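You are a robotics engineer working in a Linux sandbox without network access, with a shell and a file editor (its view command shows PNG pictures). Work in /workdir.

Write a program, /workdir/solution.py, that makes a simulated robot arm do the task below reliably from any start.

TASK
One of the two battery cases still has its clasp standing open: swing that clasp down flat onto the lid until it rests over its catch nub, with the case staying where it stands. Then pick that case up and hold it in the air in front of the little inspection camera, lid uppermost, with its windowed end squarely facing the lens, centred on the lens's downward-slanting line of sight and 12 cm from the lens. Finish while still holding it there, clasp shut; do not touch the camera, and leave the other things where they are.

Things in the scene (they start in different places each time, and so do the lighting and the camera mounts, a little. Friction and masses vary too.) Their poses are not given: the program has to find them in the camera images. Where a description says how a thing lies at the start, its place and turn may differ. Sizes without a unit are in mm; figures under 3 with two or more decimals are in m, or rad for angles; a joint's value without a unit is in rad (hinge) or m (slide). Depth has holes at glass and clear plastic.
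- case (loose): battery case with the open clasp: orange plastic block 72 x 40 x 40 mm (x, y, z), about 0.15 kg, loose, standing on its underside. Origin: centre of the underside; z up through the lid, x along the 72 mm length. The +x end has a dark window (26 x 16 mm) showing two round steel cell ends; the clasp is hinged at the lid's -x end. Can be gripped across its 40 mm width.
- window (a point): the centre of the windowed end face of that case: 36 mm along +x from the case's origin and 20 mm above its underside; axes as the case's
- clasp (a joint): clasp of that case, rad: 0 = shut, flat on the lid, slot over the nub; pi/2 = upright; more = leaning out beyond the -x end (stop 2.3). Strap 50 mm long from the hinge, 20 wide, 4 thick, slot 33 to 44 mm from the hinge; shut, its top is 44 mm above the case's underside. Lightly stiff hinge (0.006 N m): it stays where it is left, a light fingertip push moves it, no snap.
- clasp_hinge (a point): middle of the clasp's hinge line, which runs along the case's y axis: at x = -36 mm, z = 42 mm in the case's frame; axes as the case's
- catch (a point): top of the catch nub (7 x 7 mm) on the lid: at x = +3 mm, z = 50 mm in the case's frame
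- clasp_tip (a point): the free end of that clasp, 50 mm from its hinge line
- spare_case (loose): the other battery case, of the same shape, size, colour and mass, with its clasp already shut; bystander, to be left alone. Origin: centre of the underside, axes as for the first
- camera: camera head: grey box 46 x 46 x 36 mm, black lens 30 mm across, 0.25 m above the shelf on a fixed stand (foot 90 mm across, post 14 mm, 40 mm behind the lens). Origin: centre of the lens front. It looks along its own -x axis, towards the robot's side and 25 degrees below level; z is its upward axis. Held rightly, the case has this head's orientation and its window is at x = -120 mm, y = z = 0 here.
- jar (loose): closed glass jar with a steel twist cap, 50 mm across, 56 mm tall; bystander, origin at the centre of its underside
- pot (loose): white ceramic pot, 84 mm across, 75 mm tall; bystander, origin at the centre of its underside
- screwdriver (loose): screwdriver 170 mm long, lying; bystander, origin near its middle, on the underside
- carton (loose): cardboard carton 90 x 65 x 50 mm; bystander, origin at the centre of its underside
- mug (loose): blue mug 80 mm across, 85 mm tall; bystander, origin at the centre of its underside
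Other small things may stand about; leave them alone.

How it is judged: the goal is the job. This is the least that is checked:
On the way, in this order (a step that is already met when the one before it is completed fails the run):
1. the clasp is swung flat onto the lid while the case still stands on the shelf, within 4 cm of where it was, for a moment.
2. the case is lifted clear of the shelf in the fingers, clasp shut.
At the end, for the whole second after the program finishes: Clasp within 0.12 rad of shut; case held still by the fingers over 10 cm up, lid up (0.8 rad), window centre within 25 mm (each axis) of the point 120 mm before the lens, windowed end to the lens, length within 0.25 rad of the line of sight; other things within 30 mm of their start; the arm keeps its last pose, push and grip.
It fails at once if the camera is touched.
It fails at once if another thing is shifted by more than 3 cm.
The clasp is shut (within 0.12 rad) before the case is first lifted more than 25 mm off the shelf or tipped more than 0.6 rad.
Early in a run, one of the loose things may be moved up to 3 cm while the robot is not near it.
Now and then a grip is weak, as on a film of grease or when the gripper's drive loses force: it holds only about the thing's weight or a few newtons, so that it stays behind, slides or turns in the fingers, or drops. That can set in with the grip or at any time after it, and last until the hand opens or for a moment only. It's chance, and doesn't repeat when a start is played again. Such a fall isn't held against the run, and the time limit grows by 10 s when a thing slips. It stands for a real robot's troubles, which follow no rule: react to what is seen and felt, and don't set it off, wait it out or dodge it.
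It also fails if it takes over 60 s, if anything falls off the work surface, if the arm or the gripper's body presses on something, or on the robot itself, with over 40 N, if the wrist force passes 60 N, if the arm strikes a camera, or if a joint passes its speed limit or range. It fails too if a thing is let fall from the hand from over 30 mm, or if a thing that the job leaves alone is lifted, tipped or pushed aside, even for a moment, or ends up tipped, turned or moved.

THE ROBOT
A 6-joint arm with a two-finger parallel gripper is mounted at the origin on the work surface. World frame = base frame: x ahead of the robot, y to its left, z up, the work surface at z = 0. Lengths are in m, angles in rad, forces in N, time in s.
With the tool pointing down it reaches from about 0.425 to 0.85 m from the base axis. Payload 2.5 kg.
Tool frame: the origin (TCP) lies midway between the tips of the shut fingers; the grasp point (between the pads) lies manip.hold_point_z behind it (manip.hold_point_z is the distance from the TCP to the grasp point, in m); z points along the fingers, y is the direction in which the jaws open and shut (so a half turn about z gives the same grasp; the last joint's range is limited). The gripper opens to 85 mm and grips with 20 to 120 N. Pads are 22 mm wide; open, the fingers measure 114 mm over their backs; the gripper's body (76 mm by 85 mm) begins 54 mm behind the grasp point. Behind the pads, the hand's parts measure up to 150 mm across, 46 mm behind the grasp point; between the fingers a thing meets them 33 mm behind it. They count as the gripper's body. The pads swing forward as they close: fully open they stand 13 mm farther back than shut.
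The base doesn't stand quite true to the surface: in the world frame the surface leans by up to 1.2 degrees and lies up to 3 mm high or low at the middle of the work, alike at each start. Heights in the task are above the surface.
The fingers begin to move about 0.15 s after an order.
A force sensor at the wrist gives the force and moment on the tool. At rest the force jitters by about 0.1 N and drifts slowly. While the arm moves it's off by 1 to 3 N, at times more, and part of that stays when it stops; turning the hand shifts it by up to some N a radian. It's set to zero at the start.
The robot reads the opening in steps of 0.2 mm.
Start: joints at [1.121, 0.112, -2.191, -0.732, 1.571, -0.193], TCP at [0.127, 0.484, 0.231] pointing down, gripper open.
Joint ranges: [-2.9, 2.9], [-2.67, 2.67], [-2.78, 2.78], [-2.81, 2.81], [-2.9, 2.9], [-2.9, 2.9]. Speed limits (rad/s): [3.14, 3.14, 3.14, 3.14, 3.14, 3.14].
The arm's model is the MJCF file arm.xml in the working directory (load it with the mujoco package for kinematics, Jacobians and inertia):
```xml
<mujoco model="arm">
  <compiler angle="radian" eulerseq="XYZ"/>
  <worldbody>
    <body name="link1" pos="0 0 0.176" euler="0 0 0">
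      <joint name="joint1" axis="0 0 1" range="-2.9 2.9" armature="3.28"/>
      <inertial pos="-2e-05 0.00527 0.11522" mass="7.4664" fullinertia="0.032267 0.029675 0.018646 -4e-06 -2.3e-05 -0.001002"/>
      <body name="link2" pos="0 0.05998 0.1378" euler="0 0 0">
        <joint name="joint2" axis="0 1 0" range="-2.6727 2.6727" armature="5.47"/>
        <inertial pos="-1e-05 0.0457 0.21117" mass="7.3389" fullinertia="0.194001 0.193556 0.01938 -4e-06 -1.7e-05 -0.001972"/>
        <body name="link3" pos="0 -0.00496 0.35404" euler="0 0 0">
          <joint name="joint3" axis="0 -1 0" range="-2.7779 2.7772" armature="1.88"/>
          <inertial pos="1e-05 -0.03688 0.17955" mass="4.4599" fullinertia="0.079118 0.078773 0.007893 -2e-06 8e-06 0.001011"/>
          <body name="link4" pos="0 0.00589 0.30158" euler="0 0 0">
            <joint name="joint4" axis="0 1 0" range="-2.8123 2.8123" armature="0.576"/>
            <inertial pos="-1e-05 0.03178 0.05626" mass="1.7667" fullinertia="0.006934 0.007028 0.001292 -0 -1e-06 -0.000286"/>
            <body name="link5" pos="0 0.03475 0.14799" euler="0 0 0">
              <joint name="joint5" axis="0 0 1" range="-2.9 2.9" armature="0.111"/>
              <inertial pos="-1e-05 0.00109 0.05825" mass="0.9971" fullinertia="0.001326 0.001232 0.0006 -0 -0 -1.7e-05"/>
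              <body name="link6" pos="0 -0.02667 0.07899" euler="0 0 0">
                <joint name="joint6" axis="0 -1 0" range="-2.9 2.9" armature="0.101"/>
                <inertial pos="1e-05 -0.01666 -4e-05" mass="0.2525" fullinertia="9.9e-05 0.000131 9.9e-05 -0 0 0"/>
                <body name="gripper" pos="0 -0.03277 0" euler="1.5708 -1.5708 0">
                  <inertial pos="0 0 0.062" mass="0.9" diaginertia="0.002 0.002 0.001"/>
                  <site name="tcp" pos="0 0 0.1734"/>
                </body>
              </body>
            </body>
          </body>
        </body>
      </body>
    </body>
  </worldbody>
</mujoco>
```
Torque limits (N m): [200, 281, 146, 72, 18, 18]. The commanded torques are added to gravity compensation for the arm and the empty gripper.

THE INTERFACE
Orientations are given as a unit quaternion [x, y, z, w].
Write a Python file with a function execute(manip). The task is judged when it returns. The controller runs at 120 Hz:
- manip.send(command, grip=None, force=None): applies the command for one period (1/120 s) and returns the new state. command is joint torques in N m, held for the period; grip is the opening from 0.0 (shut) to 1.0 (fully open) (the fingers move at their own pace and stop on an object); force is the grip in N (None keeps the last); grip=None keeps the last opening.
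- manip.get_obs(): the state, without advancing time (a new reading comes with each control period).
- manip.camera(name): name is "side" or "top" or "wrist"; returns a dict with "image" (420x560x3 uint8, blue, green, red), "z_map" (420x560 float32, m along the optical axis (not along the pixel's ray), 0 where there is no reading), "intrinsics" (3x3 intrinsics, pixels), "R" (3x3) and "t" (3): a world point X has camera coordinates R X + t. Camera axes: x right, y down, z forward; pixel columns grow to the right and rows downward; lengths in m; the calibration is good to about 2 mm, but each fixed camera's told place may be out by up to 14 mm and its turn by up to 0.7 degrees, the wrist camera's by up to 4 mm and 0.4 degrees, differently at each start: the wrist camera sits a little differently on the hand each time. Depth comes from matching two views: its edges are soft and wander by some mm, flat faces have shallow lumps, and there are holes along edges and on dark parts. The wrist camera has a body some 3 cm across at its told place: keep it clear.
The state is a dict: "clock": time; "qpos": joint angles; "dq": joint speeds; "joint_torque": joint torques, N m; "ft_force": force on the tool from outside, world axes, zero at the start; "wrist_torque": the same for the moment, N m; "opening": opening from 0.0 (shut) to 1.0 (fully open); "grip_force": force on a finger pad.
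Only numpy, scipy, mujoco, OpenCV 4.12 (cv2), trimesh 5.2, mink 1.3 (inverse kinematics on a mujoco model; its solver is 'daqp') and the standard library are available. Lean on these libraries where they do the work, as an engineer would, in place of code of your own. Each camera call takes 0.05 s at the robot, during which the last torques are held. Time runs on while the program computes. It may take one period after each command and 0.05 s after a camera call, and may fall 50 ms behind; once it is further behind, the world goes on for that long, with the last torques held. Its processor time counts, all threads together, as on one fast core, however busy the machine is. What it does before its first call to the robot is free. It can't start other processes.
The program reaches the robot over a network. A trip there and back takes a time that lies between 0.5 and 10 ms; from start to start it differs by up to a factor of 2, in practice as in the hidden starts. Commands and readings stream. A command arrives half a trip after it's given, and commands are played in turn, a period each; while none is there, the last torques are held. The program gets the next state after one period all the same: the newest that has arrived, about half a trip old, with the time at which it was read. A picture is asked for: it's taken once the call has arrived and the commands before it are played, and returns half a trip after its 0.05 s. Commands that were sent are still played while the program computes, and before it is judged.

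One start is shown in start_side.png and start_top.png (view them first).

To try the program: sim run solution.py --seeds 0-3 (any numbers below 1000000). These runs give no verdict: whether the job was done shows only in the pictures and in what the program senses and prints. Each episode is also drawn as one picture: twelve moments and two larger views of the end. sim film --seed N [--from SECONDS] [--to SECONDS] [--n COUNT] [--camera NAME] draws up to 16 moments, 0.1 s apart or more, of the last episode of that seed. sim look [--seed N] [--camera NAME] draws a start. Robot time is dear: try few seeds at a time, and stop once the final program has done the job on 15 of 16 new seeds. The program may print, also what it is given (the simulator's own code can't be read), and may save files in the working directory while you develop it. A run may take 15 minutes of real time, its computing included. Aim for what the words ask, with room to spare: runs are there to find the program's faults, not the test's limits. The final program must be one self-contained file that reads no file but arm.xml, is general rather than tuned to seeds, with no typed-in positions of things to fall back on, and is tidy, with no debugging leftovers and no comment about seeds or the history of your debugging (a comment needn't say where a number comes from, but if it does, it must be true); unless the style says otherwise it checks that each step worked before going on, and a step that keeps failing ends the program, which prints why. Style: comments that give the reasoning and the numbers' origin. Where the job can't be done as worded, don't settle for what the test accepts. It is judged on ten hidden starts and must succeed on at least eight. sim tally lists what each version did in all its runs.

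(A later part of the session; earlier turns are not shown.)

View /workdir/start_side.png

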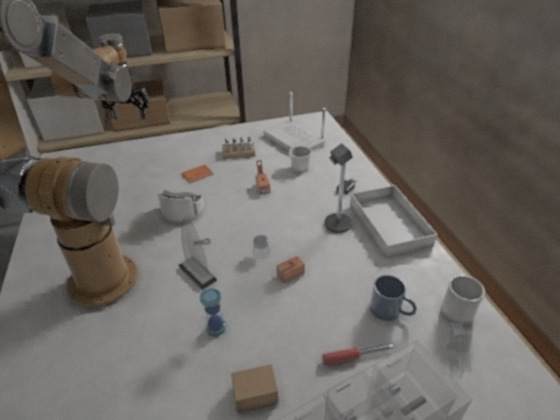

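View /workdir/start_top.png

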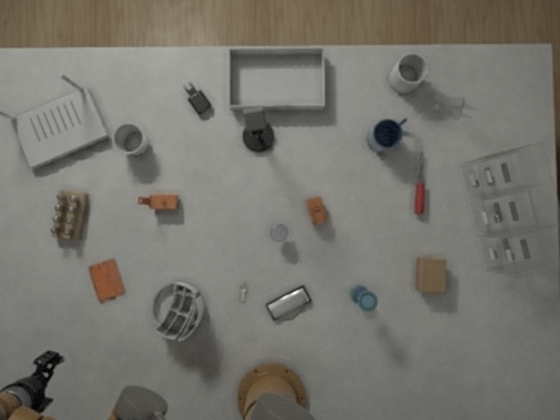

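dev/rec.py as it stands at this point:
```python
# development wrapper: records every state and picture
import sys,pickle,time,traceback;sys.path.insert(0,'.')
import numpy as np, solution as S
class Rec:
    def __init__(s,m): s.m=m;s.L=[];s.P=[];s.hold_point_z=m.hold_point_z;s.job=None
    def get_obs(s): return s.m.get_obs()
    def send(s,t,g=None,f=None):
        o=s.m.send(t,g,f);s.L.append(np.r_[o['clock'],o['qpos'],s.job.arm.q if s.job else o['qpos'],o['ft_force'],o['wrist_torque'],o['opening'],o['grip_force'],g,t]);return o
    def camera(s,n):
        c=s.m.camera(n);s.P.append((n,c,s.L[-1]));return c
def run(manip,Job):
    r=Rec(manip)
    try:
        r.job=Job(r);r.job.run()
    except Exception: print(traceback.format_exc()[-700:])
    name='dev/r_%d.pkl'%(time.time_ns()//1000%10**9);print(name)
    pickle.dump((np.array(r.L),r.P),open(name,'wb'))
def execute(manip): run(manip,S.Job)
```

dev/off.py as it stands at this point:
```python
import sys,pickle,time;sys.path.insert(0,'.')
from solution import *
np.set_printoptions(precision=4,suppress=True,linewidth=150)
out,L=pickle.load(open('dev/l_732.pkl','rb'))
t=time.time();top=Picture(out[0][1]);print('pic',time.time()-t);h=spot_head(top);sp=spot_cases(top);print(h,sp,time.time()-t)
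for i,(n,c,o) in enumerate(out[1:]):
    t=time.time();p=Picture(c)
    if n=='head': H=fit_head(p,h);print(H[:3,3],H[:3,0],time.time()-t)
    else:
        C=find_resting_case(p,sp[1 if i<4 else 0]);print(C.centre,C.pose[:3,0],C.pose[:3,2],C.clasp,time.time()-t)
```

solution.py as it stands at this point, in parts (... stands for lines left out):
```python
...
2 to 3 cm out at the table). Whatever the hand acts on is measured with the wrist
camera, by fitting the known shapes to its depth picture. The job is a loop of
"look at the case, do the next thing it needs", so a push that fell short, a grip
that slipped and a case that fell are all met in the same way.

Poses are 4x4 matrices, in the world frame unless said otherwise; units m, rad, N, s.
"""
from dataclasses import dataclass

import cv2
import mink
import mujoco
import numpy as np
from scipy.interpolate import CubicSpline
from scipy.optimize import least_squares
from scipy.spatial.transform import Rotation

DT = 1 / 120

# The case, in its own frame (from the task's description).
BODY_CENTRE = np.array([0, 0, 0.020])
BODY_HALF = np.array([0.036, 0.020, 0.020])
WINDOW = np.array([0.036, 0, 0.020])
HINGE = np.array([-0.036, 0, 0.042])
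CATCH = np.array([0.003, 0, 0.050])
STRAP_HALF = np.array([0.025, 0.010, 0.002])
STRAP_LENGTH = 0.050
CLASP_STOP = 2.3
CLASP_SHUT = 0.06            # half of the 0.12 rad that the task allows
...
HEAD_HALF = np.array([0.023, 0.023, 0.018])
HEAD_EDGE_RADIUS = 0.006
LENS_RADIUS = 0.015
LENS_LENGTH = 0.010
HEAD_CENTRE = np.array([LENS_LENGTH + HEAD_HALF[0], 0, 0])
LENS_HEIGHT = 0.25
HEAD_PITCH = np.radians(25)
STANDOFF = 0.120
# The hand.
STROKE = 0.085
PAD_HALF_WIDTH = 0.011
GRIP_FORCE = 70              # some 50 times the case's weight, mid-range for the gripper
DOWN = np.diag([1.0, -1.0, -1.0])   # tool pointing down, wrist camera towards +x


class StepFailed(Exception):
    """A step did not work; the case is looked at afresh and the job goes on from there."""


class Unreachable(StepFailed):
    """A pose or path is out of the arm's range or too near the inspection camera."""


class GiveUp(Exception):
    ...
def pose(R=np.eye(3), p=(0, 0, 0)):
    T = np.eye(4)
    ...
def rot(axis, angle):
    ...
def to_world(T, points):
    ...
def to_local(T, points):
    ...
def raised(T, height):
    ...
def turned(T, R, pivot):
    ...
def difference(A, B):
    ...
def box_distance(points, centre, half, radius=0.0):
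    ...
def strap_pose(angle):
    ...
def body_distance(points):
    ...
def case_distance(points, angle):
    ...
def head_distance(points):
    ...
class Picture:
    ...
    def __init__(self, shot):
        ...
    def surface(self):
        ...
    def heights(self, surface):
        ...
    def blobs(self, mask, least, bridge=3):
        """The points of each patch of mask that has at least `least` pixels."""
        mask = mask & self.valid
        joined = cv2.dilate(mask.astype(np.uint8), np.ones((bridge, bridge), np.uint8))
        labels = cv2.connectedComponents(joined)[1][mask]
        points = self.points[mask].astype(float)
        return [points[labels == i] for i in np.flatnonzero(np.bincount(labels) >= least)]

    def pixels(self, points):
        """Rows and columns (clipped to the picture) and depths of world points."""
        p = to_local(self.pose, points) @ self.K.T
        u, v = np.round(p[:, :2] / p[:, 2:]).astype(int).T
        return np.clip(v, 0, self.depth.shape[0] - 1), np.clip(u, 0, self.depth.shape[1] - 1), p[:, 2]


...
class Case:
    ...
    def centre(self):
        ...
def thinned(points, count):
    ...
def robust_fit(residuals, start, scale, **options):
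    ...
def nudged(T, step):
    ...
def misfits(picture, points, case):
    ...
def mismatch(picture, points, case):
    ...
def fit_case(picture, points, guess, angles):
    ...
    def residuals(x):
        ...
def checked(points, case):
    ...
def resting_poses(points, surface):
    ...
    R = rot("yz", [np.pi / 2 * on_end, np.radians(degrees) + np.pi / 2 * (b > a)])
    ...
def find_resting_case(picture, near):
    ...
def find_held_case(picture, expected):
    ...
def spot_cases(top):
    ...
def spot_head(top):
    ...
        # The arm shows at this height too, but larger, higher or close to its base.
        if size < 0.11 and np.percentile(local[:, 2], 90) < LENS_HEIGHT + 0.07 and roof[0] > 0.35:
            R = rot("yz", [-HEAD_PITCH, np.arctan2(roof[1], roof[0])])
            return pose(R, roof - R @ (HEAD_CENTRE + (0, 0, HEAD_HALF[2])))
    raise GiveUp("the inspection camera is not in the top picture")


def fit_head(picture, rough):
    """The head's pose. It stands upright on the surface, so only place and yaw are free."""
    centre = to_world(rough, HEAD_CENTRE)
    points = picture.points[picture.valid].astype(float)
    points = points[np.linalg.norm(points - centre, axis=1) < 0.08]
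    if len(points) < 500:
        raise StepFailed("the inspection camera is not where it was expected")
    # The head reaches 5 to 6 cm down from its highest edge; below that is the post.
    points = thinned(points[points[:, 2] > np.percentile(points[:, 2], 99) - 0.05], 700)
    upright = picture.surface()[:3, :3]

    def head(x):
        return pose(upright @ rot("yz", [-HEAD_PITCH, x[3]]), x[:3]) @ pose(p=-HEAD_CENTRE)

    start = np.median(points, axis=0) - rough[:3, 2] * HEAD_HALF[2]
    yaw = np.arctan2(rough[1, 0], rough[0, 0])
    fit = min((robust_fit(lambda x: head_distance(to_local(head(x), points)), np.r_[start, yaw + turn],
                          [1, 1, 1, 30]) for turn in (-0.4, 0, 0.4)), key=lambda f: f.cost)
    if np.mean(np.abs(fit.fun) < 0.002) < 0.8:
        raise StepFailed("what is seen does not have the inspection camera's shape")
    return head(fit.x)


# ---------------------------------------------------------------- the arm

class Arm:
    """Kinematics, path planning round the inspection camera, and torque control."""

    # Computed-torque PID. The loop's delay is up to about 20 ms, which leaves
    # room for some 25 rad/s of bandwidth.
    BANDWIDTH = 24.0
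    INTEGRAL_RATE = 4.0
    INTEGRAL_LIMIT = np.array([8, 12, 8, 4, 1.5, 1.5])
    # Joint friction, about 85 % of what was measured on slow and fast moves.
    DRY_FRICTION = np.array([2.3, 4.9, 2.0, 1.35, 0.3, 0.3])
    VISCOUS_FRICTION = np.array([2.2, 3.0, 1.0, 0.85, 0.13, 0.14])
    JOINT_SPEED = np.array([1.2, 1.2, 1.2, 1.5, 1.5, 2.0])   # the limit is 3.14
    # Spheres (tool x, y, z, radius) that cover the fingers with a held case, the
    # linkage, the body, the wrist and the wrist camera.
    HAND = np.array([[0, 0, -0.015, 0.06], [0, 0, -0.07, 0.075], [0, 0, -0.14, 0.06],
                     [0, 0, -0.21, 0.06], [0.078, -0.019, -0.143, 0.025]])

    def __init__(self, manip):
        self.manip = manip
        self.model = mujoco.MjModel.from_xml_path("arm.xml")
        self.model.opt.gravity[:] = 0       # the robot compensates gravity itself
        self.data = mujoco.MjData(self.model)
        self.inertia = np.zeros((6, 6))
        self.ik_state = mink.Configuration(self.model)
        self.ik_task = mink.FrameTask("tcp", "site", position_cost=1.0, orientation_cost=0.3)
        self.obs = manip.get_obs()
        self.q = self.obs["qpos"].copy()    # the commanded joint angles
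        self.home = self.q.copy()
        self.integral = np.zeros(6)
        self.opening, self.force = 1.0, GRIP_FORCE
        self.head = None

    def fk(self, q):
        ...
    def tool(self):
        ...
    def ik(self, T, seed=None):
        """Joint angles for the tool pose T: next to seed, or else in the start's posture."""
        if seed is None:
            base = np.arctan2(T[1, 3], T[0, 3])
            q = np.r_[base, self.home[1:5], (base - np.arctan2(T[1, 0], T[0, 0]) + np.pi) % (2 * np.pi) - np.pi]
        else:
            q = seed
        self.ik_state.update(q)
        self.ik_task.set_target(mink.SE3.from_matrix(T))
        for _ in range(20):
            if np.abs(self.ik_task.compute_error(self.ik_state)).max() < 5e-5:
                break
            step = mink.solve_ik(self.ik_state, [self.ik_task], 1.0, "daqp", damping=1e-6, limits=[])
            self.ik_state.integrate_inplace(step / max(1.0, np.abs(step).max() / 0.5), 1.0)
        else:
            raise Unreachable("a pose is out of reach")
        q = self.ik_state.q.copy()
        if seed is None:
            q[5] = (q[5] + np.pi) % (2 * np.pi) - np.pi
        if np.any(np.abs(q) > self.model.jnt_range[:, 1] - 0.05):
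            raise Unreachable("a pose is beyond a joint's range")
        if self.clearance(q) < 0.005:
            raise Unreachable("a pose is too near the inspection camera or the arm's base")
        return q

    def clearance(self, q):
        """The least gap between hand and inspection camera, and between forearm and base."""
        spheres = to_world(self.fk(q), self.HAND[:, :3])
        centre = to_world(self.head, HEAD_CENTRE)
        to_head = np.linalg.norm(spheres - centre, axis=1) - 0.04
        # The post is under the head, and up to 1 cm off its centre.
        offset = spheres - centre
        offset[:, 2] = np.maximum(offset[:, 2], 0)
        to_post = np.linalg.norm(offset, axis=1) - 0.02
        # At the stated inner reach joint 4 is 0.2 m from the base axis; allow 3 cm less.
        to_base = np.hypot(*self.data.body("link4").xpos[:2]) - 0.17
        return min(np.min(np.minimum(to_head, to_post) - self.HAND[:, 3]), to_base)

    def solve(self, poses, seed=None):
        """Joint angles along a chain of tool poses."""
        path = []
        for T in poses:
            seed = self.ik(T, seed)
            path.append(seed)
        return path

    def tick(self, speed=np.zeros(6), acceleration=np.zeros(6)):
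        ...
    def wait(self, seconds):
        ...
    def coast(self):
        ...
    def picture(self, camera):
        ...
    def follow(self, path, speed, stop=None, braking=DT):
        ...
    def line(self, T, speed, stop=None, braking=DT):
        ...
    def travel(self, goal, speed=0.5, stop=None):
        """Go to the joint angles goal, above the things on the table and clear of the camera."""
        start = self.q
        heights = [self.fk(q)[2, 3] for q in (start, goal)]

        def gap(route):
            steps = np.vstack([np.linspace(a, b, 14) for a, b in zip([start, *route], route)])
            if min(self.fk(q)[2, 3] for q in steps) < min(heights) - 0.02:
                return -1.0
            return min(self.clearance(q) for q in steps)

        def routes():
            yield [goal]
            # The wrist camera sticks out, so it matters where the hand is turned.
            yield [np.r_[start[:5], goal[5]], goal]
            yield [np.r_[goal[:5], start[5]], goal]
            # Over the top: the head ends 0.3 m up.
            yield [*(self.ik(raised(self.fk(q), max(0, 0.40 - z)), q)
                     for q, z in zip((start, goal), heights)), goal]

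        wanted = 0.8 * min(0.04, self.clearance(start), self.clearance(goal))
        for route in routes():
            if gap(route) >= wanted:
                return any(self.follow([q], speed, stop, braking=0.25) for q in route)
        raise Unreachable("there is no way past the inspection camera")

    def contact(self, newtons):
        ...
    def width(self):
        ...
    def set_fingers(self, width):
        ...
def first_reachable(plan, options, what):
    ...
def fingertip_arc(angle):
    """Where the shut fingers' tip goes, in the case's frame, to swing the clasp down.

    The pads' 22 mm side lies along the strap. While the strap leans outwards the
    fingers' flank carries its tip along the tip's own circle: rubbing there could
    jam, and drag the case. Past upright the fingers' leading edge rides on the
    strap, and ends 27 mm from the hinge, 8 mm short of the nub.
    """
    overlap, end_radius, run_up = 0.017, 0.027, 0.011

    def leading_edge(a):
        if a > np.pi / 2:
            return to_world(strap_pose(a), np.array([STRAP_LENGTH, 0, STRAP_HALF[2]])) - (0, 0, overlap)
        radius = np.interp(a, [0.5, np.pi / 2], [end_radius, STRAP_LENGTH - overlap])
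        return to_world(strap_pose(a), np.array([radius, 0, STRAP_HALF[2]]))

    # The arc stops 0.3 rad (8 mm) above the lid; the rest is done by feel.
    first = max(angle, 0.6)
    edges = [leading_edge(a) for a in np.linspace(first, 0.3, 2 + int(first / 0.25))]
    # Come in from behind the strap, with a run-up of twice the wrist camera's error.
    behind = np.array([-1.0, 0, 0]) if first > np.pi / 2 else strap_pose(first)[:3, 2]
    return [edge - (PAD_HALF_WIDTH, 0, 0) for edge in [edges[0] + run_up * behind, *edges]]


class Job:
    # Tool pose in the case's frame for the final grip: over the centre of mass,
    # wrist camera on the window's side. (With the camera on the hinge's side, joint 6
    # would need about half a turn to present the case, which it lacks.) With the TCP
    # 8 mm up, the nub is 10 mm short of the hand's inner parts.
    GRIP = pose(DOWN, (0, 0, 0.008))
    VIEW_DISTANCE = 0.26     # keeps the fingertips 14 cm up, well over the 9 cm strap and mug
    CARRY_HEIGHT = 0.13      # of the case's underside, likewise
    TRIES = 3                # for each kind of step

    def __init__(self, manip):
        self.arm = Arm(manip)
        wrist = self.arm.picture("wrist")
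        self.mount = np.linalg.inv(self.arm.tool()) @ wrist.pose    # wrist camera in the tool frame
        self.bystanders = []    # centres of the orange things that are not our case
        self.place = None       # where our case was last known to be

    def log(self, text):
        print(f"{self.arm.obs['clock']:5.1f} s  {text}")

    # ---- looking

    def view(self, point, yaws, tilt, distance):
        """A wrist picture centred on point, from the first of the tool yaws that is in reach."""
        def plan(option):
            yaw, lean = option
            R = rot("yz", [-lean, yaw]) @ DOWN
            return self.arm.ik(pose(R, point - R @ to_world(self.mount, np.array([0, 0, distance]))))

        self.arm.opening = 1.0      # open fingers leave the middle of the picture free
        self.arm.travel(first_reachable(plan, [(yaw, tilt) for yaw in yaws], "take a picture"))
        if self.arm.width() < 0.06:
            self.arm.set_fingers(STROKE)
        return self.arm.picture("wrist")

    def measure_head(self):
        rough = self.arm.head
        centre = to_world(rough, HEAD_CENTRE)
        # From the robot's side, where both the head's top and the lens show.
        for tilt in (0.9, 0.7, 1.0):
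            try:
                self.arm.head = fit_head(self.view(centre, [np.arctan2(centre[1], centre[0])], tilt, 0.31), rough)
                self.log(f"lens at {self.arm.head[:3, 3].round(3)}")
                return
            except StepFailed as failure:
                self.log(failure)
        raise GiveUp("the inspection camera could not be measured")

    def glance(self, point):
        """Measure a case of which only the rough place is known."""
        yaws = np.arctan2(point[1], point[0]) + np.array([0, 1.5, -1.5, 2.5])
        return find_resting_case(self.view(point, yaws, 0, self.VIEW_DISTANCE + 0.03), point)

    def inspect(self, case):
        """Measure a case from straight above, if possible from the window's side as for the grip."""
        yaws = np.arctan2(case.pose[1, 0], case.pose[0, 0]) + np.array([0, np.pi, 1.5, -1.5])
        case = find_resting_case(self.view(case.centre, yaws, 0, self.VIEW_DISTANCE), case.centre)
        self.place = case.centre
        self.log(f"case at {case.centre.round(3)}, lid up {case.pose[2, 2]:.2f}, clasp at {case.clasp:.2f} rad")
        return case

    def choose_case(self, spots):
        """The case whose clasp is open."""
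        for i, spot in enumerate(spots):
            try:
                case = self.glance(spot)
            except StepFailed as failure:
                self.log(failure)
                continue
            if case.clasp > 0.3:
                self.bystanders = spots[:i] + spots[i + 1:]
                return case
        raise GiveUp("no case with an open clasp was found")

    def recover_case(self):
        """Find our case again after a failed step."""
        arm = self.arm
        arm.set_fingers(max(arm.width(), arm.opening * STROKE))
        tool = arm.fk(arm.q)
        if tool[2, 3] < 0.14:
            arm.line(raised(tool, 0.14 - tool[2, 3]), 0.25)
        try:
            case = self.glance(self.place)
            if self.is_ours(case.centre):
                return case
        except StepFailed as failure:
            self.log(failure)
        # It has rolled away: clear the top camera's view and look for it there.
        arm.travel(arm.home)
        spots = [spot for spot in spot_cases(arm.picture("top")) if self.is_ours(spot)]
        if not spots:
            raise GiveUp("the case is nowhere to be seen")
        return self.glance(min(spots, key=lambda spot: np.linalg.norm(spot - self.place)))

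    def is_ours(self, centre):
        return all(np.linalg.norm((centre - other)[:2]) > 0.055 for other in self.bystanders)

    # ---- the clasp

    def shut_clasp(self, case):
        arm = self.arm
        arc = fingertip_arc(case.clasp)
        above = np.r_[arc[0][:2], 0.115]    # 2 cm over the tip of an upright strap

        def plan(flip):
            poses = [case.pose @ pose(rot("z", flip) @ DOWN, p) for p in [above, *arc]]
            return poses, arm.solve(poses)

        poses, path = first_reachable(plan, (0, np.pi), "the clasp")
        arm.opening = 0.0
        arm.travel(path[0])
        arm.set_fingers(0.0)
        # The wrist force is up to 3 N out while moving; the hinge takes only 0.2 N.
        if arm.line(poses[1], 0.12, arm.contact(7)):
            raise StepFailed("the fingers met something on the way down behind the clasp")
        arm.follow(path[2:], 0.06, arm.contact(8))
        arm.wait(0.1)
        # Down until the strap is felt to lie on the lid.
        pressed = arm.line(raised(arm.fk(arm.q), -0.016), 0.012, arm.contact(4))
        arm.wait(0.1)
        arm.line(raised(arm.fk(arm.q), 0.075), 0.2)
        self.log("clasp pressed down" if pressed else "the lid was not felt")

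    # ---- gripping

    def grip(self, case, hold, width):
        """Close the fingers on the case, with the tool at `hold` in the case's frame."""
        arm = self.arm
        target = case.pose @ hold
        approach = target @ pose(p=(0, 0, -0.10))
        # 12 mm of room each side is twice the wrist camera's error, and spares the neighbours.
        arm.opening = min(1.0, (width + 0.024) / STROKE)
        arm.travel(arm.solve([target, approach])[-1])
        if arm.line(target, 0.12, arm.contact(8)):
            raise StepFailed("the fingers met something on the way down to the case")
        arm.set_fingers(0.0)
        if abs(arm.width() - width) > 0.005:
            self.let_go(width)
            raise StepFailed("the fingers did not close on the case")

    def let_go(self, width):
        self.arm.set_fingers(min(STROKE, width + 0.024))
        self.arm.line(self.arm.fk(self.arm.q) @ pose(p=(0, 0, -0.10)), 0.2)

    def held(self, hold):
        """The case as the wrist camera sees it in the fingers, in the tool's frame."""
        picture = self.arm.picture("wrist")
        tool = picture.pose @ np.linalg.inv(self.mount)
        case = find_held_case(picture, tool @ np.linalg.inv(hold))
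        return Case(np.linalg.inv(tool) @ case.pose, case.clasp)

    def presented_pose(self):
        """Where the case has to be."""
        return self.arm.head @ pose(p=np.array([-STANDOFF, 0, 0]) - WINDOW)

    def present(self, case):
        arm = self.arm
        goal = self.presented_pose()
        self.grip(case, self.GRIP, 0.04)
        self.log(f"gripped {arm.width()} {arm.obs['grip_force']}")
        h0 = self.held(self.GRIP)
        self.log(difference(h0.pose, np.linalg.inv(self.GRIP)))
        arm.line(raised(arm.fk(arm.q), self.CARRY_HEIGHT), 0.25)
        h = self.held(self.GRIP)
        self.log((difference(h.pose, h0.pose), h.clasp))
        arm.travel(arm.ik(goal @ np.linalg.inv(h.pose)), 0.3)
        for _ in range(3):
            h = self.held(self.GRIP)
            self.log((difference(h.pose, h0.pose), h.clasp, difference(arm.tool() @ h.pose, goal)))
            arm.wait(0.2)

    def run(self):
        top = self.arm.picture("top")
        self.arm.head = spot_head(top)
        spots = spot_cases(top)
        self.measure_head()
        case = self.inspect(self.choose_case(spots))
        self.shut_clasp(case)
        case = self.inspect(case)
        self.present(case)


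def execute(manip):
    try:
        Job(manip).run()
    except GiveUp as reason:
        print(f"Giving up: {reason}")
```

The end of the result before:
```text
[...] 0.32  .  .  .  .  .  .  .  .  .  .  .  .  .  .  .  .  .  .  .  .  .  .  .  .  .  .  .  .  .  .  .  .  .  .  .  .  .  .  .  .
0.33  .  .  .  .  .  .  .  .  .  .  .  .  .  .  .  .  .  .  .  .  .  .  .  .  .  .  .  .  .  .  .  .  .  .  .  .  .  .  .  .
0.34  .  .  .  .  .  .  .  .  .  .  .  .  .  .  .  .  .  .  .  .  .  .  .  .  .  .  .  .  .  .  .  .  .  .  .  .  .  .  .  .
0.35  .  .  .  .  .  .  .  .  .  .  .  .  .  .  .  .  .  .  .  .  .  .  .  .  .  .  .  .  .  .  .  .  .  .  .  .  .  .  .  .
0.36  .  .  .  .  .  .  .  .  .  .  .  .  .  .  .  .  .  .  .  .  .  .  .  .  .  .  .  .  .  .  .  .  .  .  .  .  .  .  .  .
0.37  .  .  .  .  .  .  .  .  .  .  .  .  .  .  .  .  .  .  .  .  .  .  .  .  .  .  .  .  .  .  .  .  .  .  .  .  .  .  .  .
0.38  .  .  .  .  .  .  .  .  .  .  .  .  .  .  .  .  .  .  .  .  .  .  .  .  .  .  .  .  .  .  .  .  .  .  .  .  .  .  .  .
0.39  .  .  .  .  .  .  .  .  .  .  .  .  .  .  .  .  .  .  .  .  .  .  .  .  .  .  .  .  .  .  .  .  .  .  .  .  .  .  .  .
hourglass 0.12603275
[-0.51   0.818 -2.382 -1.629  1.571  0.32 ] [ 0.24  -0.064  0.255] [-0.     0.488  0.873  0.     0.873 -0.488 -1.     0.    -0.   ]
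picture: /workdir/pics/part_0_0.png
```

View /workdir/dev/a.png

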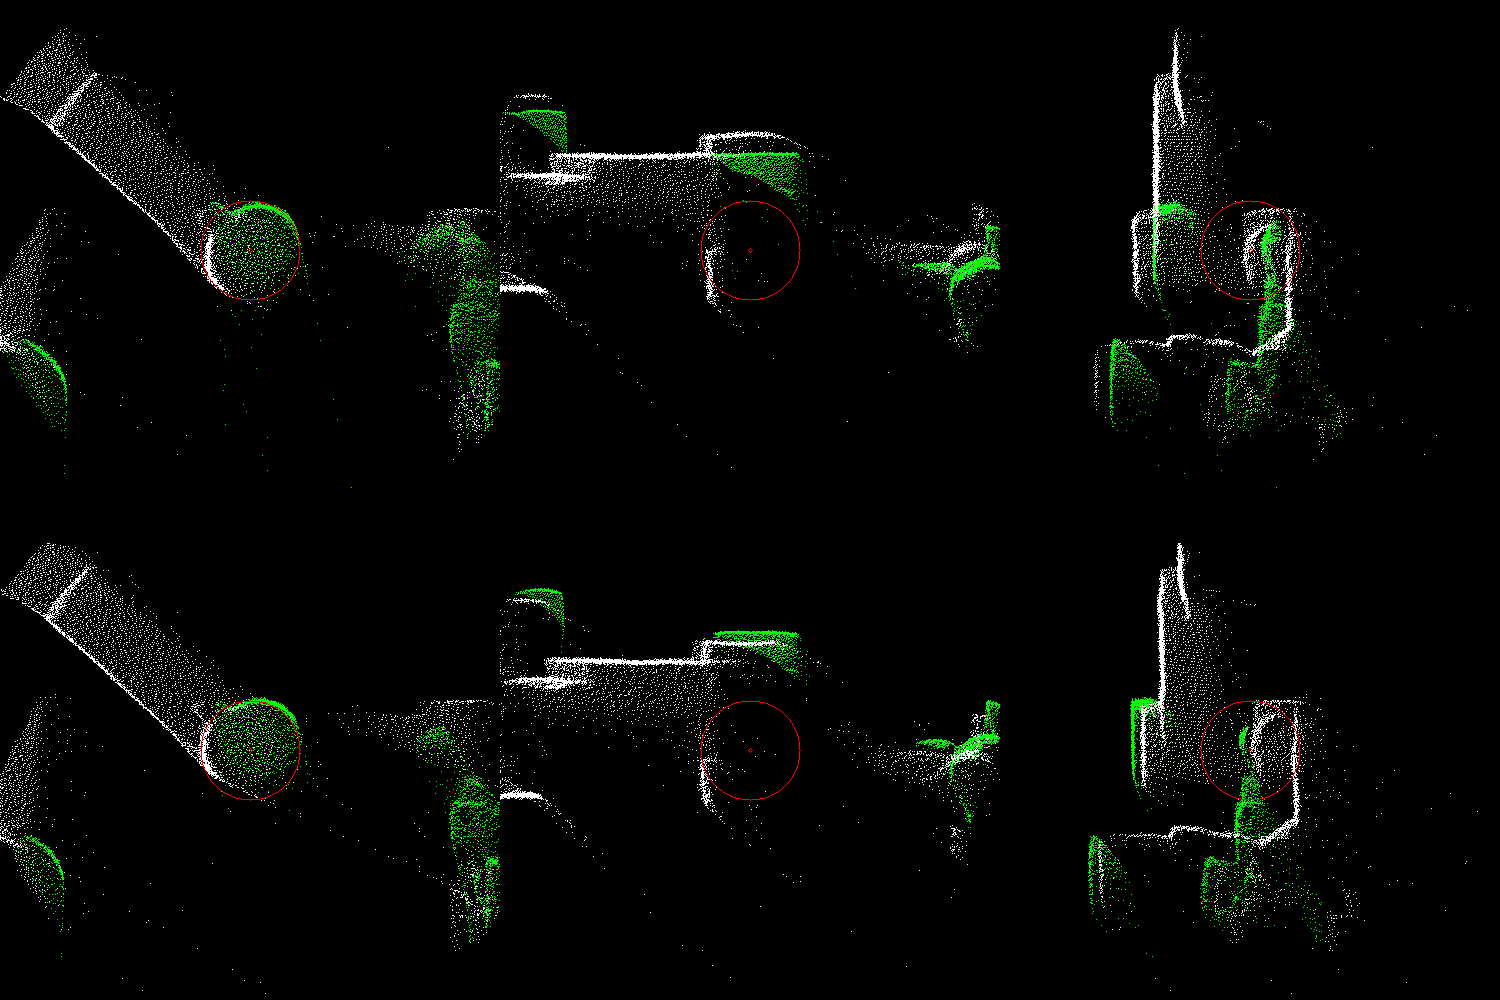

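```bash
cd /workdir; python - <<'E'
s=open('solution.py').read()
def rep(a,b,n=1):
    global s
    assert s.count(a)>=1,a
    s=s.replace(a,b)
rep("from scipy.spatial.transform","from scipy.spatial import cKDTree\nfrom scipy.spatial.transform")
rep("from dataclasses import dataclass\n","from collections import Counter\nfrom dataclasses import dataclass\nfrom itertools import product\n")
rep('''    def pixels(self, points):''','''    def shift(self, offset):
        """Correct the camera's told place by offset."""
        self.pose[:3, 3] += offset
        self.points += offset.astype(np.float32)

    def pixels(self, points):''')
a=s.index('def fit_head');b=s.index('# ---------------------------------------------------------------- the arm')
s=s[:a]+'''def head_points(picture, rough):
    """The points that the picture shows of the head, whose pose is known to some 3 cm."""
    points = picture.points[picture.valid].astype(float)
    points = points[np.linalg.norm(points - to_world(rough, HEAD_CENTRE), axis=1) < 0.08]
    if len(points) < 100:
        raise StepFailed("the inspection camera is not where it was expected")
    # The head reaches 5 to 6 cm down from its highest edge; below that is the post.
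    return thinned(points[points[:, 2] > np.percentile(points[:, 2], 99) - 0.05], 700)


def fit_head(picture, rough):
    """The head's pose. It stands upright on the surface, so only place and yaw are free."""
    points = head_points(picture, rough)
    upright = picture.surface()[:3, :3]

    def head(x):
        return pose(upright @ rot("yz", [-HEAD_PITCH, x[3]]), x[:3]) @ pose(p=-HEAD_CENTRE)

    start = np.median(points, axis=0) - rough[:3, 2] * HEAD_HALF[2]
    yaw = np.arctan2(rough[1, 0], rough[0, 0])
    fit = min((robust_fit(lambda x: head_distance(to_local(head(x), points)), np.r_[start, yaw + turn],
                          [1, 1, 1, 30]) for turn in (-0.4, 0, 0.4)), key=lambda f: f.cost)
    if np.mean(np.abs(fit.fun) < 0.002) < 0.8:
        raise StepFailed("what is seen does not have the inspection camera's shape")
    return head(fit.x)


def register(picture, head):
    """Shift a fixed camera's picture so that it shows the head where the wrist camera found it."""
    points = head_points(picture, head)
    towards = picture.pose[:3, 3] - to_world(head, HEAD_CENTRE)
    # The middle of the seen surface is about 15 mm from the head's centre, on the camera's side.
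    start = to_world(head, HEAD_CENTRE) + 0.015 * towards / np.linalg.norm(towards) - points.mean(axis=0)
    # Far cameras have about 2 mm of depth noise.
    picture.shift(least_squares(lambda x: head_distance(to_local(head, points + x)), start,
                                loss="soft_l1", f_scale=0.002, max_nfev=15).x)


def tall_obstacles(pictures):
    """Grid points 8 to 30 cm up, ahead of the arm, that no picture shows to be free.

    Clear things give no depth, so a hole in the depth counts as possibly solid:
    where the holes of two cameras cross, something see-through stands.
    """
    grid = np.mgrid[0.18:0.85:0.008, -0.6:0.6:0.008, 0.08:0.30:0.005].reshape(3, -1).T
    for picture in pictures:
        # Holes of a pixel or two are only noise.
        depth = cv2.medianBlur(picture.depth, 3)
        v, u, distance = picture.pixels(grid)
        grid = grid[depth[v, u] < distance + 0.005]
    return grid


'''+s[b:]
rep('''[0.078, -0.019, -0.143, 0.025]])
''','''[0.078, -0.019, -0.143, 0.025]])
    # Spheres in link 4's frame. Its housing, a drum 47 mm in radius and 0.19 m long
    # (measured in the fixed cameras' depth), is the arm's lowest part after the hand:
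    # 0.19 m above the TCP, and 0.23 m nearer the base. From it a tube runs to the hand.
    FOREARM = np.array([[0, y, 0, 0.047] for y in np.linspace(-0.10, 0.07, 9)]
                       + [[0, 0.035, z, 0.043] for z in np.linspace(0.025, 0.2, 8)])
''')
rep("        self.head = None\n","        self.head = None                    # pose of the inspection camera's head\n        self.obstacles = cKDTree(np.empty((0, 3)))\n")
rep('''        if self.clearance(q) < 0.005:
            raise Unreachable("a pose is too near the inspection camera or the arm's base")''','''        if self.clearance(q) < 0:
            raise Unreachable("a pose would run the arm into something")''')
a=s.index('    def clearance');b=s.index('    def solve')
s=s[:a]+'''    def clearance(self, q):
        """The least gap between the arm and the inspection camera, tall things or its own base."""
        hand = to_world(self.fk(q), self.HAND[:, :3])
        offset = hand - to_world(self.head, HEAD_CENTRE)
        to_head = np.linalg.norm(offset, axis=1) - 0.04
        # The post is under the head, and up to 1 cm off its centre.
        offset[:, 2] = np.maximum(offset[:, 2], 0)
        to_post = np.linalg.norm(offset, axis=1) - 0.02
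        link = self.data.body("link4")
        forearm = to_world(pose(link.xmat.reshape(3, 3), link.xpos), self.FOREARM[:, :3])
        to_things = np.minimum(self.obstacles.query(forearm, distance_upper_bound=0.1)[0], forearm[:, 2] - 0.08)
        # At the stated inner reach joint 4 is 0.2 m from the base axis; allow 4 cm less.
        to_base = np.hypot(*link.xpos[:2]) - 0.16
        return min(np.min(np.minimum(to_head, to_post) - self.HAND[:, 3]),
                   np.min(to_things - self.FOREARM[:, 3]), to_base)

'''+s[b:]
rep('''raise Unreachable("there is no way past the inspection camera")''','''raise Unreachable("there is no clear way for the arm")''')
rep("wanted = 0.8 * min(0.04,","wanted = 0.7 * min(0.04,")
rep("clear of the camera.\"\"\"","clear of tall ones.\"\"\"")

a=s.index('class Job:');b=s.index('    VIEW_DISTANCE')
s=s[:a]+'''def hold_pose(height, pitch=0.0, roll=0.0, yaw=0.0):
    """A tool pose, in the case's frame, that grips it from above over its centre of mass.

    With yaw 0 the wrist camera is on the window's side. Pitch (about the jaws' axis)
    and roll lean the hand about the middle of the pads; height is the TCP's before that.
    """
    upright = pose(DOWN, (0, 0, height))
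    return turned(upright, rot("xyz", [roll, pitch, yaw]), np.array([0, 0, height + 0.015]))


@dataclass
class Grip:
    tool: np.ndarray        # the tool's pose as the fingers close
    held: np.ndarray        # the case's pose in the tool's frame after that
    width: float = 2 * BODY_HALF[1]


class Job:
    # Grips as (height, pitch, roll), best first. The best is upright and deep: with the
    # TCP 8 mm up, the nub is 10 mm short of the hand's inner parts. The others lift
    # the forearm over tall things behind the case, by 23 mm for each 0.1 rad of lean.
    # Roll comes last because the closing pads then tip the case by as much.
    GRIPS = sorted(product((0.008, 0.019), (0, 0.08, -0.08, 0.16, -0.16, 0.28, -0.28), (0, 0.06, -0.06, 0.12, -0.12)),
                   key=lambda g: 12 * g[0] + abs(g[1]) + 4 * abs(g[2]))
    AMPLE_GAP = 0.025        # more than twice the error of the obstacles' places
'''+s[b:]
rep('''    def measure_head(self):
        rough''','''    def survey(self):
        """Measure the inspection camera, map the tall things, and return the cases' rough places."""
        arm = self.arm
        top, side = arm.picture("top"), arm.picture("side")
        arm.head = spot_head(top)
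        self.measure_head()
        for picture in (top, side):
            register(picture, arm.head)
        obstacles = tall_obstacles([top, side])
        # The hand itself was in those pictures.
        hand = arm.fk(arm.home)[:2, 3]
        arm.obstacles = cKDTree(obstacles[np.linalg.norm(obstacles[:, :2] - hand, axis=1) > 0.13])
        return spot_cases(top)

    def measure_head(self):
        rough''')
a=s.index('    # ---- gripping');b=s.index('def execute')
s=s[:a]+'''    # ---- gripping

    def plan_grip(self, case, goal, yaw=0.0):
        """The best grip with which the arm has room both at the case and with the case at goal."""
        def gap(tool):
            try:
                return self.arm.clearance(self.arm.ik(tool))
            except Unreachable:
                return -1.0

        best, best_gap, at_goal = None, 0.0, {}
        for height, pitch, roll in self.GRIPS:
            hold = hold_pose(height, pitch, 0, yaw)
            if (height, pitch) not in at_goal:
                at_goal[height, pitch] = gap(goal @ hold)
            # A worse grip must gain at least 3 mm to be worth it.
            if at_goal[height, pitch] > best_gap + 0.003:
                tool = case.pose @ hold_pose(height, pitch, roll, yaw)
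                least = min(gap(tool), at_goal[height, pitch])
                if least > best_gap + 0.003:
                    best, best_gap, chosen = Grip(tool, np.linalg.inv(hold)), least, (height, pitch, roll)
            if best_gap >= self.AMPLE_GAP:
                break
        if best is None:
            raise Unreachable("the arm cannot reach to grip the case")
        self.log(f"grip {chosen} leaves the arm {1000 * best_gap:.0f} mm of room")
        return best

    def slipping(self, grip):
        """Whether the fingers have lost their force or their hold."""
        return self.arm.obs["grip_force"] < GRIP_FORCE / 2 or abs(self.arm.width() - grip.width) > 0.005

    def look_in_hand(self, grip):
        """Check that the case has kept its place in the fingers; return it, in the tool's frame."""
        if self.slipping(grip):
            raise StepFailed("the grip has given way")
        picture = self.arm.picture("wrist")
        tool = picture.pose @ np.linalg.inv(self.mount)
        seen = find_held_case(picture, tool @ grip.held)
        return Case(np.linalg.inv(tool) @ seen.pose, seen.clasp)

    def check_hold(self, grip):
        seen = self.look_in_hand(grip)
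        shift, turn = difference(seen.pose, grip.held)
        self.log(f"   in hand {shift:.4f} {turn:.3f} {seen.clasp:.3f} {self.arm.obs['grip_force']:.1f} {self.arm.width():.4f}")
        # The fit repeats to about 0.5 mm and 0.012 rad.
        if shift > 0.003 or turn > 0.06:
            raise StepFailed(f"the case has slipped in the fingers by {1000 * shift:.0f} mm and {turn:.2f} rad")
        return seen

    def carry(self, grip, tool, speed):
        if self.arm.line(tool, speed, lambda: self.slipping(grip), braking=0.15):
            raise StepFailed("the grip has given way")

    def pick(self, grip):
        """Grip the case and lift it just clear, making sure that it comes along."""
        arm = self.arm
        # 12 mm of room each side is twice the wrist camera's error, and spares the neighbours.
        arm.opening = min(1.0, (grip.width + 0.024) / STROKE)
        arm.travel(arm.solve([grip.tool, grip.tool @ pose(p=(0, 0, -0.10))])[-1])
        if arm.line(grip.tool, 0.12, arm.contact(8)):
            raise StepFailed("the fingers met something on the way down to the case")
        self.grip = grip
        arm.set_fingers(0.0)
        seen = self.look_in_hand(grip).pose
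        self.log(f"   closed {difference(seen, grip.held)}")
        grip.held = seen
        self.carry(grip, raised(grip.tool, 0.015), 0.1)
        self.check_hold(grip)

    def set_down(self, tool):
        """Lower the held case until it is felt to stand, at about the tool pose given, and let go."""
        arm = self.arm
        # Slowly over the last 4 cm, since a case that has slid hangs lower.
        if arm.fk(arm.q)[2, 3] > tool[2, 3] + 0.05:
            arm.line(raised(tool, 0.04), 0.2)
        arm.wait(0.1)
        arm.line(raised(tool, -0.002), 0.03, arm.contact(5))
        arm.set_fingers(min(STROKE, self.grip.width + 0.024))
        self.grip = None
        arm.line(arm.fk(arm.q) @ pose(p=(0, 0, -0.10)), 0.2)

    def turn(self, case):
        """Turn the case where it stands, when its window faces the way that joint 6 cannot."""
        # The gap in joint 6's range is 0.6 rad wide; turn the case out of it by the nearer side.
        flipped = self.arm.ik(case.pose @ hold_pose(0.1, yaw=np.pi))
        goal = turned(case.pose, rot("z", -np.copysign(0.55, flipped[5])), case.centre)
        grip = self.plan_grip(case, goal, yaw=np.pi)
        self.pick(grip)
        tool = goal @ np.linalg.inv(grip.held)
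        self.carry(grip, raised(tool, 0.015), 0.1)
        self.set_down(tool)

    def present(self, grip):
        """Pick the case up and hold it before the lens."""
        arm = self.arm
        goal = self.presented_pose()
        self.pick(grip)
        self.carry(grip, raised(grip.tool, self.CARRY_HEIGHT), 0.25)
        seen = self.check_hold(grip)
        arm.travel(arm.ik(goal @ np.linalg.inv(seen.pose)), 0.3, lambda: self.slipping(grip))
        # Aim by where the case is seen in the fingers, so that the camera's own error mostly cancels.
        self.carry(grip, goal @ np.linalg.inv(self.check_hold(grip).pose), 0.05)
        arm.wait(0.2)
        seen = self.check_hold(grip)
        shift, turn = difference(arm.tool() @ seen.pose, goal)
        if shift > 0.005 or turn > 0.06 or seen.clasp > CLASP_SHUT or self.slipping(grip):
            raise StepFailed("the case is not held rightly")
        arm.wait(0.05)
        self.log(f"holding the case {1000 * shift:.1f} mm and {turn:.3f} rad from the aim, clasp at {seen.clasp:.2f} rad")

    def presented_pose(self):
        return self.arm.head @ pose(p=np.array([-STANDOFF, 0, 0]) - WINDOW)

    # ---- the whole

    def attempt(self, step):
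        self.tries[step] += 1
        if self.tries[step] > self.TRIES:
            raise GiveUp(f"{self.TRIES} tries to {step} have failed")
        self.log(step)

    def advance(self, case):
        """Do the next thing that the case needs. True when the job is done."""
        if case.pose[2, 2] < 0.9:
            raise GiveUp("the case has fallen over")
        if case.clasp > CLASP_SHUT:
            self.attempt("shut the clasp")
            self.shut_clasp(case)
            return False
        try:
            grip = self.plan_grip(case, self.presented_pose())
        except Unreachable:
            self.attempt("turn the case")
            self.turn(case)
            return False
        self.attempt("present the case")
        self.present(grip)
        return True

    def run(self):
        case = self.choose_case(self.survey())
        self.place = case.centre
        for _ in range(self.ROUNDS):
            try:
                if self.advance(self.inspect(case or self.recover_case())):
                    return
            except StepFailed as failure:
                self.log(failure)
                case = None
            else:
                case = self.last_seen
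        raise GiveUp(f"the job was not done in {self.ROUNDS} rounds")


'''+s[b:]
rep('''    TRIES = 3                # for each kind of step
''','''    TRIES = 4                # for each kind of step
    ROUNDS = 12              # of looking and acting; more would not fit in the time
''')
rep('''        self.place = None       # where our case was last known to be
''','''        self.place = None       # where our case was last known to be
        self.grip = None        # the present grip, while the fingers are closed on the case
        self.tries = Counter()
''')
rep('''        self.place = case.centre
        self.log(f"case at''','''        self.place = case.centre
        self.last_seen = case
        self.log(f"case at''')
rep('''        self.set_down(tool)

    def present''','''        self.set_down(tool)
        self.last_seen = Case(goal, 0.0)

    def present''')
rep('''        arm.set_fingers(max(arm.width(), arm.opening * STROKE))
''','''        if self.grip:
            self.put_back()
''')
rep('''    def turn(self, case):''','''    def put_back(self):
        """After a slip: stand the case where it was taken from, unless it has fallen out."""
        arm, grip = self.arm, self.grip
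        arm.wait(0.1)
        tool = arm.fk(arm.q)

        def empty():
            return arm.width() < 0.02

        if not empty() and np.linalg.norm((tool - grip.tool)[:2, 3]) > 0.03:
            arm.travel(arm.ik(raised(grip.tool, self.CARRY_HEIGHT)), 0.3, empty)
        if empty():
            self.log("the case is out of the fingers")
            self.place[:2] = arm.fk(arm.q)[:2, 3]
            self.grip = None
        else:
            self.set_down(grip.tool)

    def turn(self, case):''')
rep('''    except GiveUp as reason:''','''    except (GiveUp, StepFailed) as reason:''')
open('solution.py','w').write(s)
r=open('dev/rec.py').read()
r=r.replace("    name=","    finally:\n      name=").replace("    pickle.dump","      pickle.dump")
open('dev/rec.py','w').write(r)
E
cat > dev/obst.py <<'E'
import sys,pickle,glob,time;sys.path.insert(0,'.')
from solution import *
np.set_printoptions(precision=3,suppress=True,linewidth=170)
g=pickle.load(open(sorted(glob.glob('dev/g_*'))[1],'rb'));g1=pickle.load(open(sorted(glob.glob('dev/g_*'))[0],'rb'))
L,P=pickle.load(open('dev/r_110854741.pkl','rb'))
h1=fit_head(Picture(P[2][1]),spot_head(Picture(P[1][1])))
out,L=pickle.load(open('dev/l_732.pkl','rb'));h0=fit_head(Picture(out[4][1]),spot_head(Picture(out[0][1])))
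vis=[]
for g,h in((g,h0),(g1,h1)):
    ps=[Picture(g[n]) for n in('top','side')];t=time.time()
    for p in ps: a=p.pose[:3,3].copy();register(p,h);print(p.pose[:3,3]-a)
    O=tall_obstacles(ps);print(len(O),time.time()-t,spot_cases(ps[0]))
    A=O[np.linalg.norm(O[:,:2]-(.25,-.04),axis=1)<.08];print(A[A[:,2]>A[:,2].max()-.011])
    im=np.zeros((90,155),'u1');np.maximum.at(im,(89-((O[:,0]-.18)/.008+.5).astype(int),154-((O[:,1]+.6)/.008+.5).astype(int)),(O[:,2]*800).astype('u1'))
    vis.append(cv2.resize(cv2.applyColorMap(im,cv2.COLORMAP_TURBO),None,fx=5,fy=5,interpolation=0))
cv2.imwrite('dev/a.png',np.vstack(vis))
E
OMP_NUM_THREADS=1 python dev/obst.py
```

View /workdir/dev/a.png

```text
[-0.012  0.001 -0.004]
[0.001 0.001 0.006]
13750 0.5573794841766357 [array([ 0.449, -0.127,  0.04 ]), array([0.487, 0.276, 0.041])]
[[ 0.252 -0.056  0.21 ]
 [ 0.252 -0.056  0.215]
 [ 0.252 -0.056  0.22 ]
 [ 0.252 -0.048  0.21 ]
 [ 0.252 -0.048  0.215]
 [ 0.252 -0.04   0.21 ]
 [ 0.26  -0.064  0.21 ]
 [ 0.26  -0.064  0.215]
 [ 0.26  -0.056  0.21 ]]
[ 0.006 -0.01   0.002]
[-0.007  0.008  0.009]
14105 0.09812617301940918 [array([ 0.559, -0.221,  0.039]), array([0.47 , 0.155, 0.042])]
[[ 0.284 -0.064  0.285]
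 [ 0.284 -0.056  0.275]
 [ 0.284 -0.056  0.28 ]]
```

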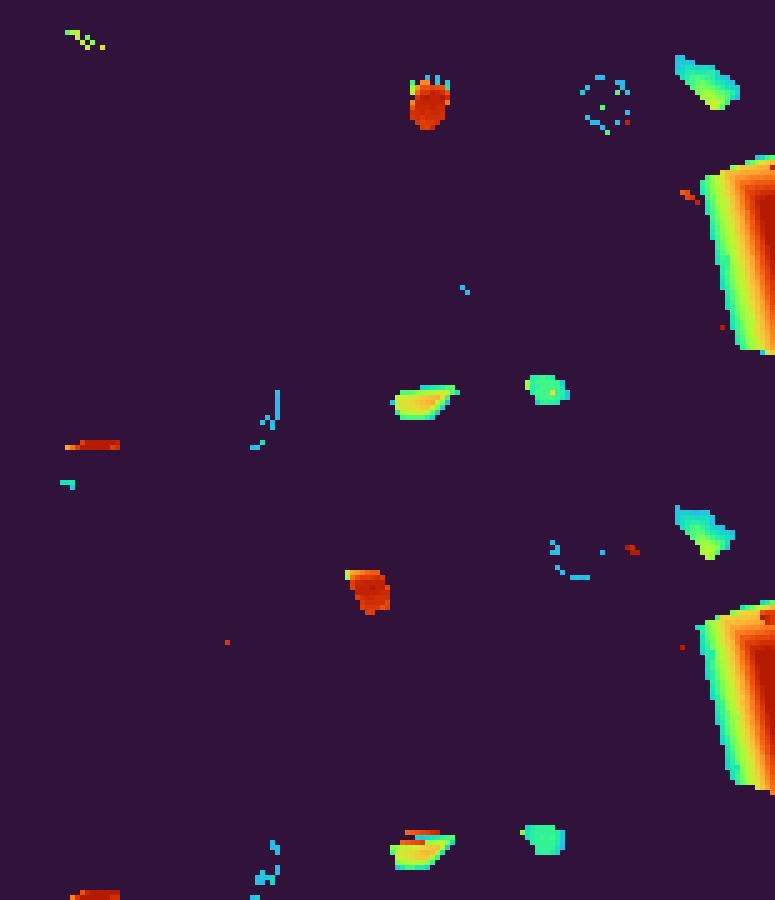

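```bash
cd /workdir; python - <<'E'
s=open('solution.py').read()
a=s.index('    grid = np.mgrid');b=s.index('# ---------------------------------------------------------------- the arm')
s=s[:a]+'''    grid = np.moveaxis(np.mgrid[0.18:0.85:0.008, -0.6:0.6:0.008, 0.08:0.30:0.005], 0, -1)
    solid = np.ones(grid.shape[:3], bool)
    for picture in pictures:
        # Holes a pixel or two wide are only noise, or lie along edges.
        depth = cv2.morphologyEx(picture.depth, cv2.MORPH_CLOSE, np.ones((3, 3), np.uint8))
        v, u, distance = picture.pixels(grid[solid])
        solid[solid] = depth[v, u] < distance + 0.005
    # Real things stand on the table; what floats is a chance crossing of holes and shadows.
    labels = ndimage.label(solid)[0]
    return grid[solid & np.isin(labels, labels[..., 0])]


'''+s[b:]
s=s.replace("from scipy.interpolate","from scipy import ndimage\nfrom scipy.interpolate")
a=s.index('    def clearance');b=s.index('    def solve')
s=s[:a]+'''    def clearance(self, q):
        """The least gap between the arm and the inspection camera, tall things or its own base."""
        hand = to_world(self.fk(q), self.HAND[:, :3])
        link = self.data.body("link4")
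        forearm = to_world(pose(link.xmat.reshape(3, 3), link.xpos), self.FOREARM[:, :3])
        offset = np.vstack([hand, forearm]) - to_world(self.head, HEAD_CENTRE)
        to_head = np.linalg.norm(offset, axis=1) - 0.04
        # The post is under the head, and up to 1 cm off its centre.
        offset[:, 2] = np.maximum(offset[:, 2], 0)
        to_post = np.linalg.norm(offset, axis=1) - 0.02
        to_camera = np.minimum(to_head, to_post) - np.r_[self.HAND[:, 3], self.FOREARM[:, 3]]
        # Below the obstacle map's floor anything may stand.
        to_things = np.minimum(self.obstacles.query(forearm, distance_upper_bound=0.1)[0],
                               forearm[:, 2] - MAP_FLOOR) - self.FOREARM[:, 3]
        # At the stated inner reach joint 4 is 0.2 m from the base axis; allow 4 cm less.
        to_base = np.hypot(*link.xpos[:2]) - 0.16
        return min(to_camera.min(), to_things.min(), to_base)

'''+s[b:]
s=s.replace("0.08:0.30:0.005","MAP_FLOOR:0.30:0.005").replace("\n\nclass StepFailed","\nMAP_FLOOR = 0.08             # lower things are not mapped: the forearm never comes down to them\n\n\nclass StepFailed",1)
open('solution.py','w').write(s)
E
OMP_NUM_THREADS=1 python dev/obst.py; rm dev/r_1139* dev/r_1114*; sim run dev/rec.py --seeds 0,4,5,6
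```

```text
[-0.012  0.001 -0.004]
[0.001 0.001 0.006]
13175 0.6990275382995605 [array([ 0.449, -0.127,  0.04 ]), array([0.487, 0.276, 0.041])]
[[ 0.252 -0.056  0.21 ]
 [ 0.252 -0.056  0.215]
 [ 0.252 -0.056  0.22 ]
 [ 0.252 -0.048  0.21 ]
 [ 0.252 -0.048  0.215]
 [ 0.252 -0.04   0.21 ]
 [ 0.26  -0.064  0.21 ]
 [ 0.26  -0.064  0.215]
 [ 0.26  -0.056  0.21 ]]
[ 0.006 -0.01   0.002]
[-0.007  0.008  0.009]
12940 0.11894035339355469 [array([ 0.559, -0.221,  0.039]), array([0.47 , 0.155, 0.042])]
[[ 0.244 -0.048  0.205]
 [ 0.244 -0.04   0.205]
 [ 0.252 -0.056  0.205]
 [ 0.252 -0.056  0.21 ]
 [ 0.252 -0.048  0.205]
 [ 0.252 -0.048  0.21 ]
 [ 0.252 -0.048  0.215]
 [ 0.252 -0.04   0.205]
 [ 0.252 -0.04   0.21 ]
 [ 0.26  -0.064  0.205]
 [ 0.26  -0.064  0.21 ]
 [ 0.26  -0.056  0.205]]
seed 0: ran (19.92 s, 0.82 s of it while the program computed)
  peaks (forces smoothed over 0.04 s; joint_speed as a share of its limit): {'wrist_N': 8.33, 'joint_speed': 0.48}
  printed:
      2.8 s  lens at [ 0.698 -0.043  0.253]
      5.7 s  case at [ 0.455 -0.145  0.022], lid up 1.00, clasp at 1.34 rad
      5.7 s  shut the clasp
     10.6 s  clasp pressed down
     11.6 s  case at [ 0.455 -0.144  0.022], lid up 1.00, clasp at -0.00 rad
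     11.6 s  grip (0.008, 0.28, 0) leaves the arm 37 mm of room
     11.6 s  present the case
     14.6 s     closed (np.float64(0.0010209767072203253), 0.00382454234017101)
     15.3 s     in hand 0.0001 0.003 -0.000 70.3 0.0388
     16.4 s     in hand 0.0001 0.006 -0.002 70.3 0.0388
     17.7 s     in hand 0.0003 0.002 -0.001 70.3 0.0388
     18.5 s     in hand 0.0001 0.005 0.004 70.3 0.0388
     18.6 s  holding the case 0.6 mm and 0.003 rad from the aim, clasp at 0.00 rad
    dev/r_474150329.pkl
seed 4: ran (21.56 s, 0.58 s of it while the program computed)
  peaks (forces smoothed over 0.04 s; joint_speed as a share of its limit): {'wrist_N': 7.04, 'joint_speed': 0.64}
  printed:
      2.8 s  lens at [ 0.715 -0.019  0.252]
      2.8 s  the arm cannot reach to take a picture
      6.6 s  case at [ 0.491 -0.145  0.018], lid up 1.00, clasp at 2.01 rad
      6.6 s  shut the clasp
     11.5 s  clasp pressed down
     12.6 s  case at [ 0.491 -0.145  0.018], lid up 1.00, clasp at -0.00 rad
     12.6 s  grip (0.019, -0.08, 0) leaves the arm 6 mm of room
     12.6 s  present the case
     15.5 s     closed (np.float64(0.0005006781023626267), 0.010442164665343697)
     16.2 s     in hand 0.0002 0.006 0.002 72.1 0.0386
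     17.3 s     in hand 0.0002 0.007 0.001 72.1 0.0386
     19.3 s     in hand 0.0003 0.009 0.001 72.1 0.0386
     20.1 s     in hand 0.0003 0.005 0.003 72.1 0.0386
     20.2 s  holding the case 0.4 mm and 0.003 rad from the aim, clasp at 0.00 rad
    dev/r_475480754.pkl
seed 5: ran (21.82 s, 0.88 s of it while the program computed)
  peaks (forces smoothed over 0.04 s; joint_speed as a share of its limit): {'wrist_N': 5.32, 'joint_speed': 0.64}
  printed:
      2.6 s  lens at [0.651 0.036 0.254]
      6.6 s  case at [0.404 0.188 0.017], lid up 1.00, clasp at 2.18 rad
      6.6 s  shut the clasp
     11.9 s  clasp pressed down
     13.0 s  case at [0.404 0.188 0.017], lid up 1.00, clasp at 0.00 rad
     13.0 s  grip (0.008, -0.08, 0) leaves the arm 28 mm of room
     13.0 s  present the case
     15.9 s     closed (np.float64(0.0005354549843956435), 0.005833589252945045)
     16.6 s     in hand 0.0003 0.011 0.003 70.3 0.0390
     17.7 s     in hand 0.0002 0.007 0.001 70.3 0.0390
     19.6 s     in hand 0.0001 0.003 0.004 70.4 0.0390
     20.4 s     in hand 0.0002 0.007 0.002 70.4 0.0390
     20.5 s  holding the case 0.3 mm and 0.007 rad from the aim, clasp at 0.00 rad
    dev/r_476668339.pkl
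seed 6: ran (6.03 s, 0.53 s of it while the program computed)
  peaks (forces smoothed over 0.04 s; joint_speed as a share of its limit): {'wrist_N': 2.02, 'joint_speed': 0.48}
  printed:
      2.6 s  lens at [0.645 0.057 0.255]
      2.6 s  there is no clear way for the arm
    Traceback (most recent call last):
      File "/workdir/dev/rec.py", line 14, in run
        r.job=Job(r);r.job.run()
                     ~~~~~~~~~^^
      File "/workdir/solution.py", line 964, in run
        case = self.choose_case(self.survey())
      File "/workdir/solution.py", line 752, in choose_case
        raise GiveUp("no case with an open clasp was found")
    solution.GiveUp: no case with an open clasp was found
    
    dev/r_452141675.pkl
seed 0 drawn, picture: /workdir/pics/film_11_0.png
seed 4 drawn, picture: /workdir/pics/film_11_4.png
seed 5 drawn, picture: /workdir/pics/film_11_5.png
seed 6 drawn, picture: /workdir/pics/film_11_6.png
4 run
```

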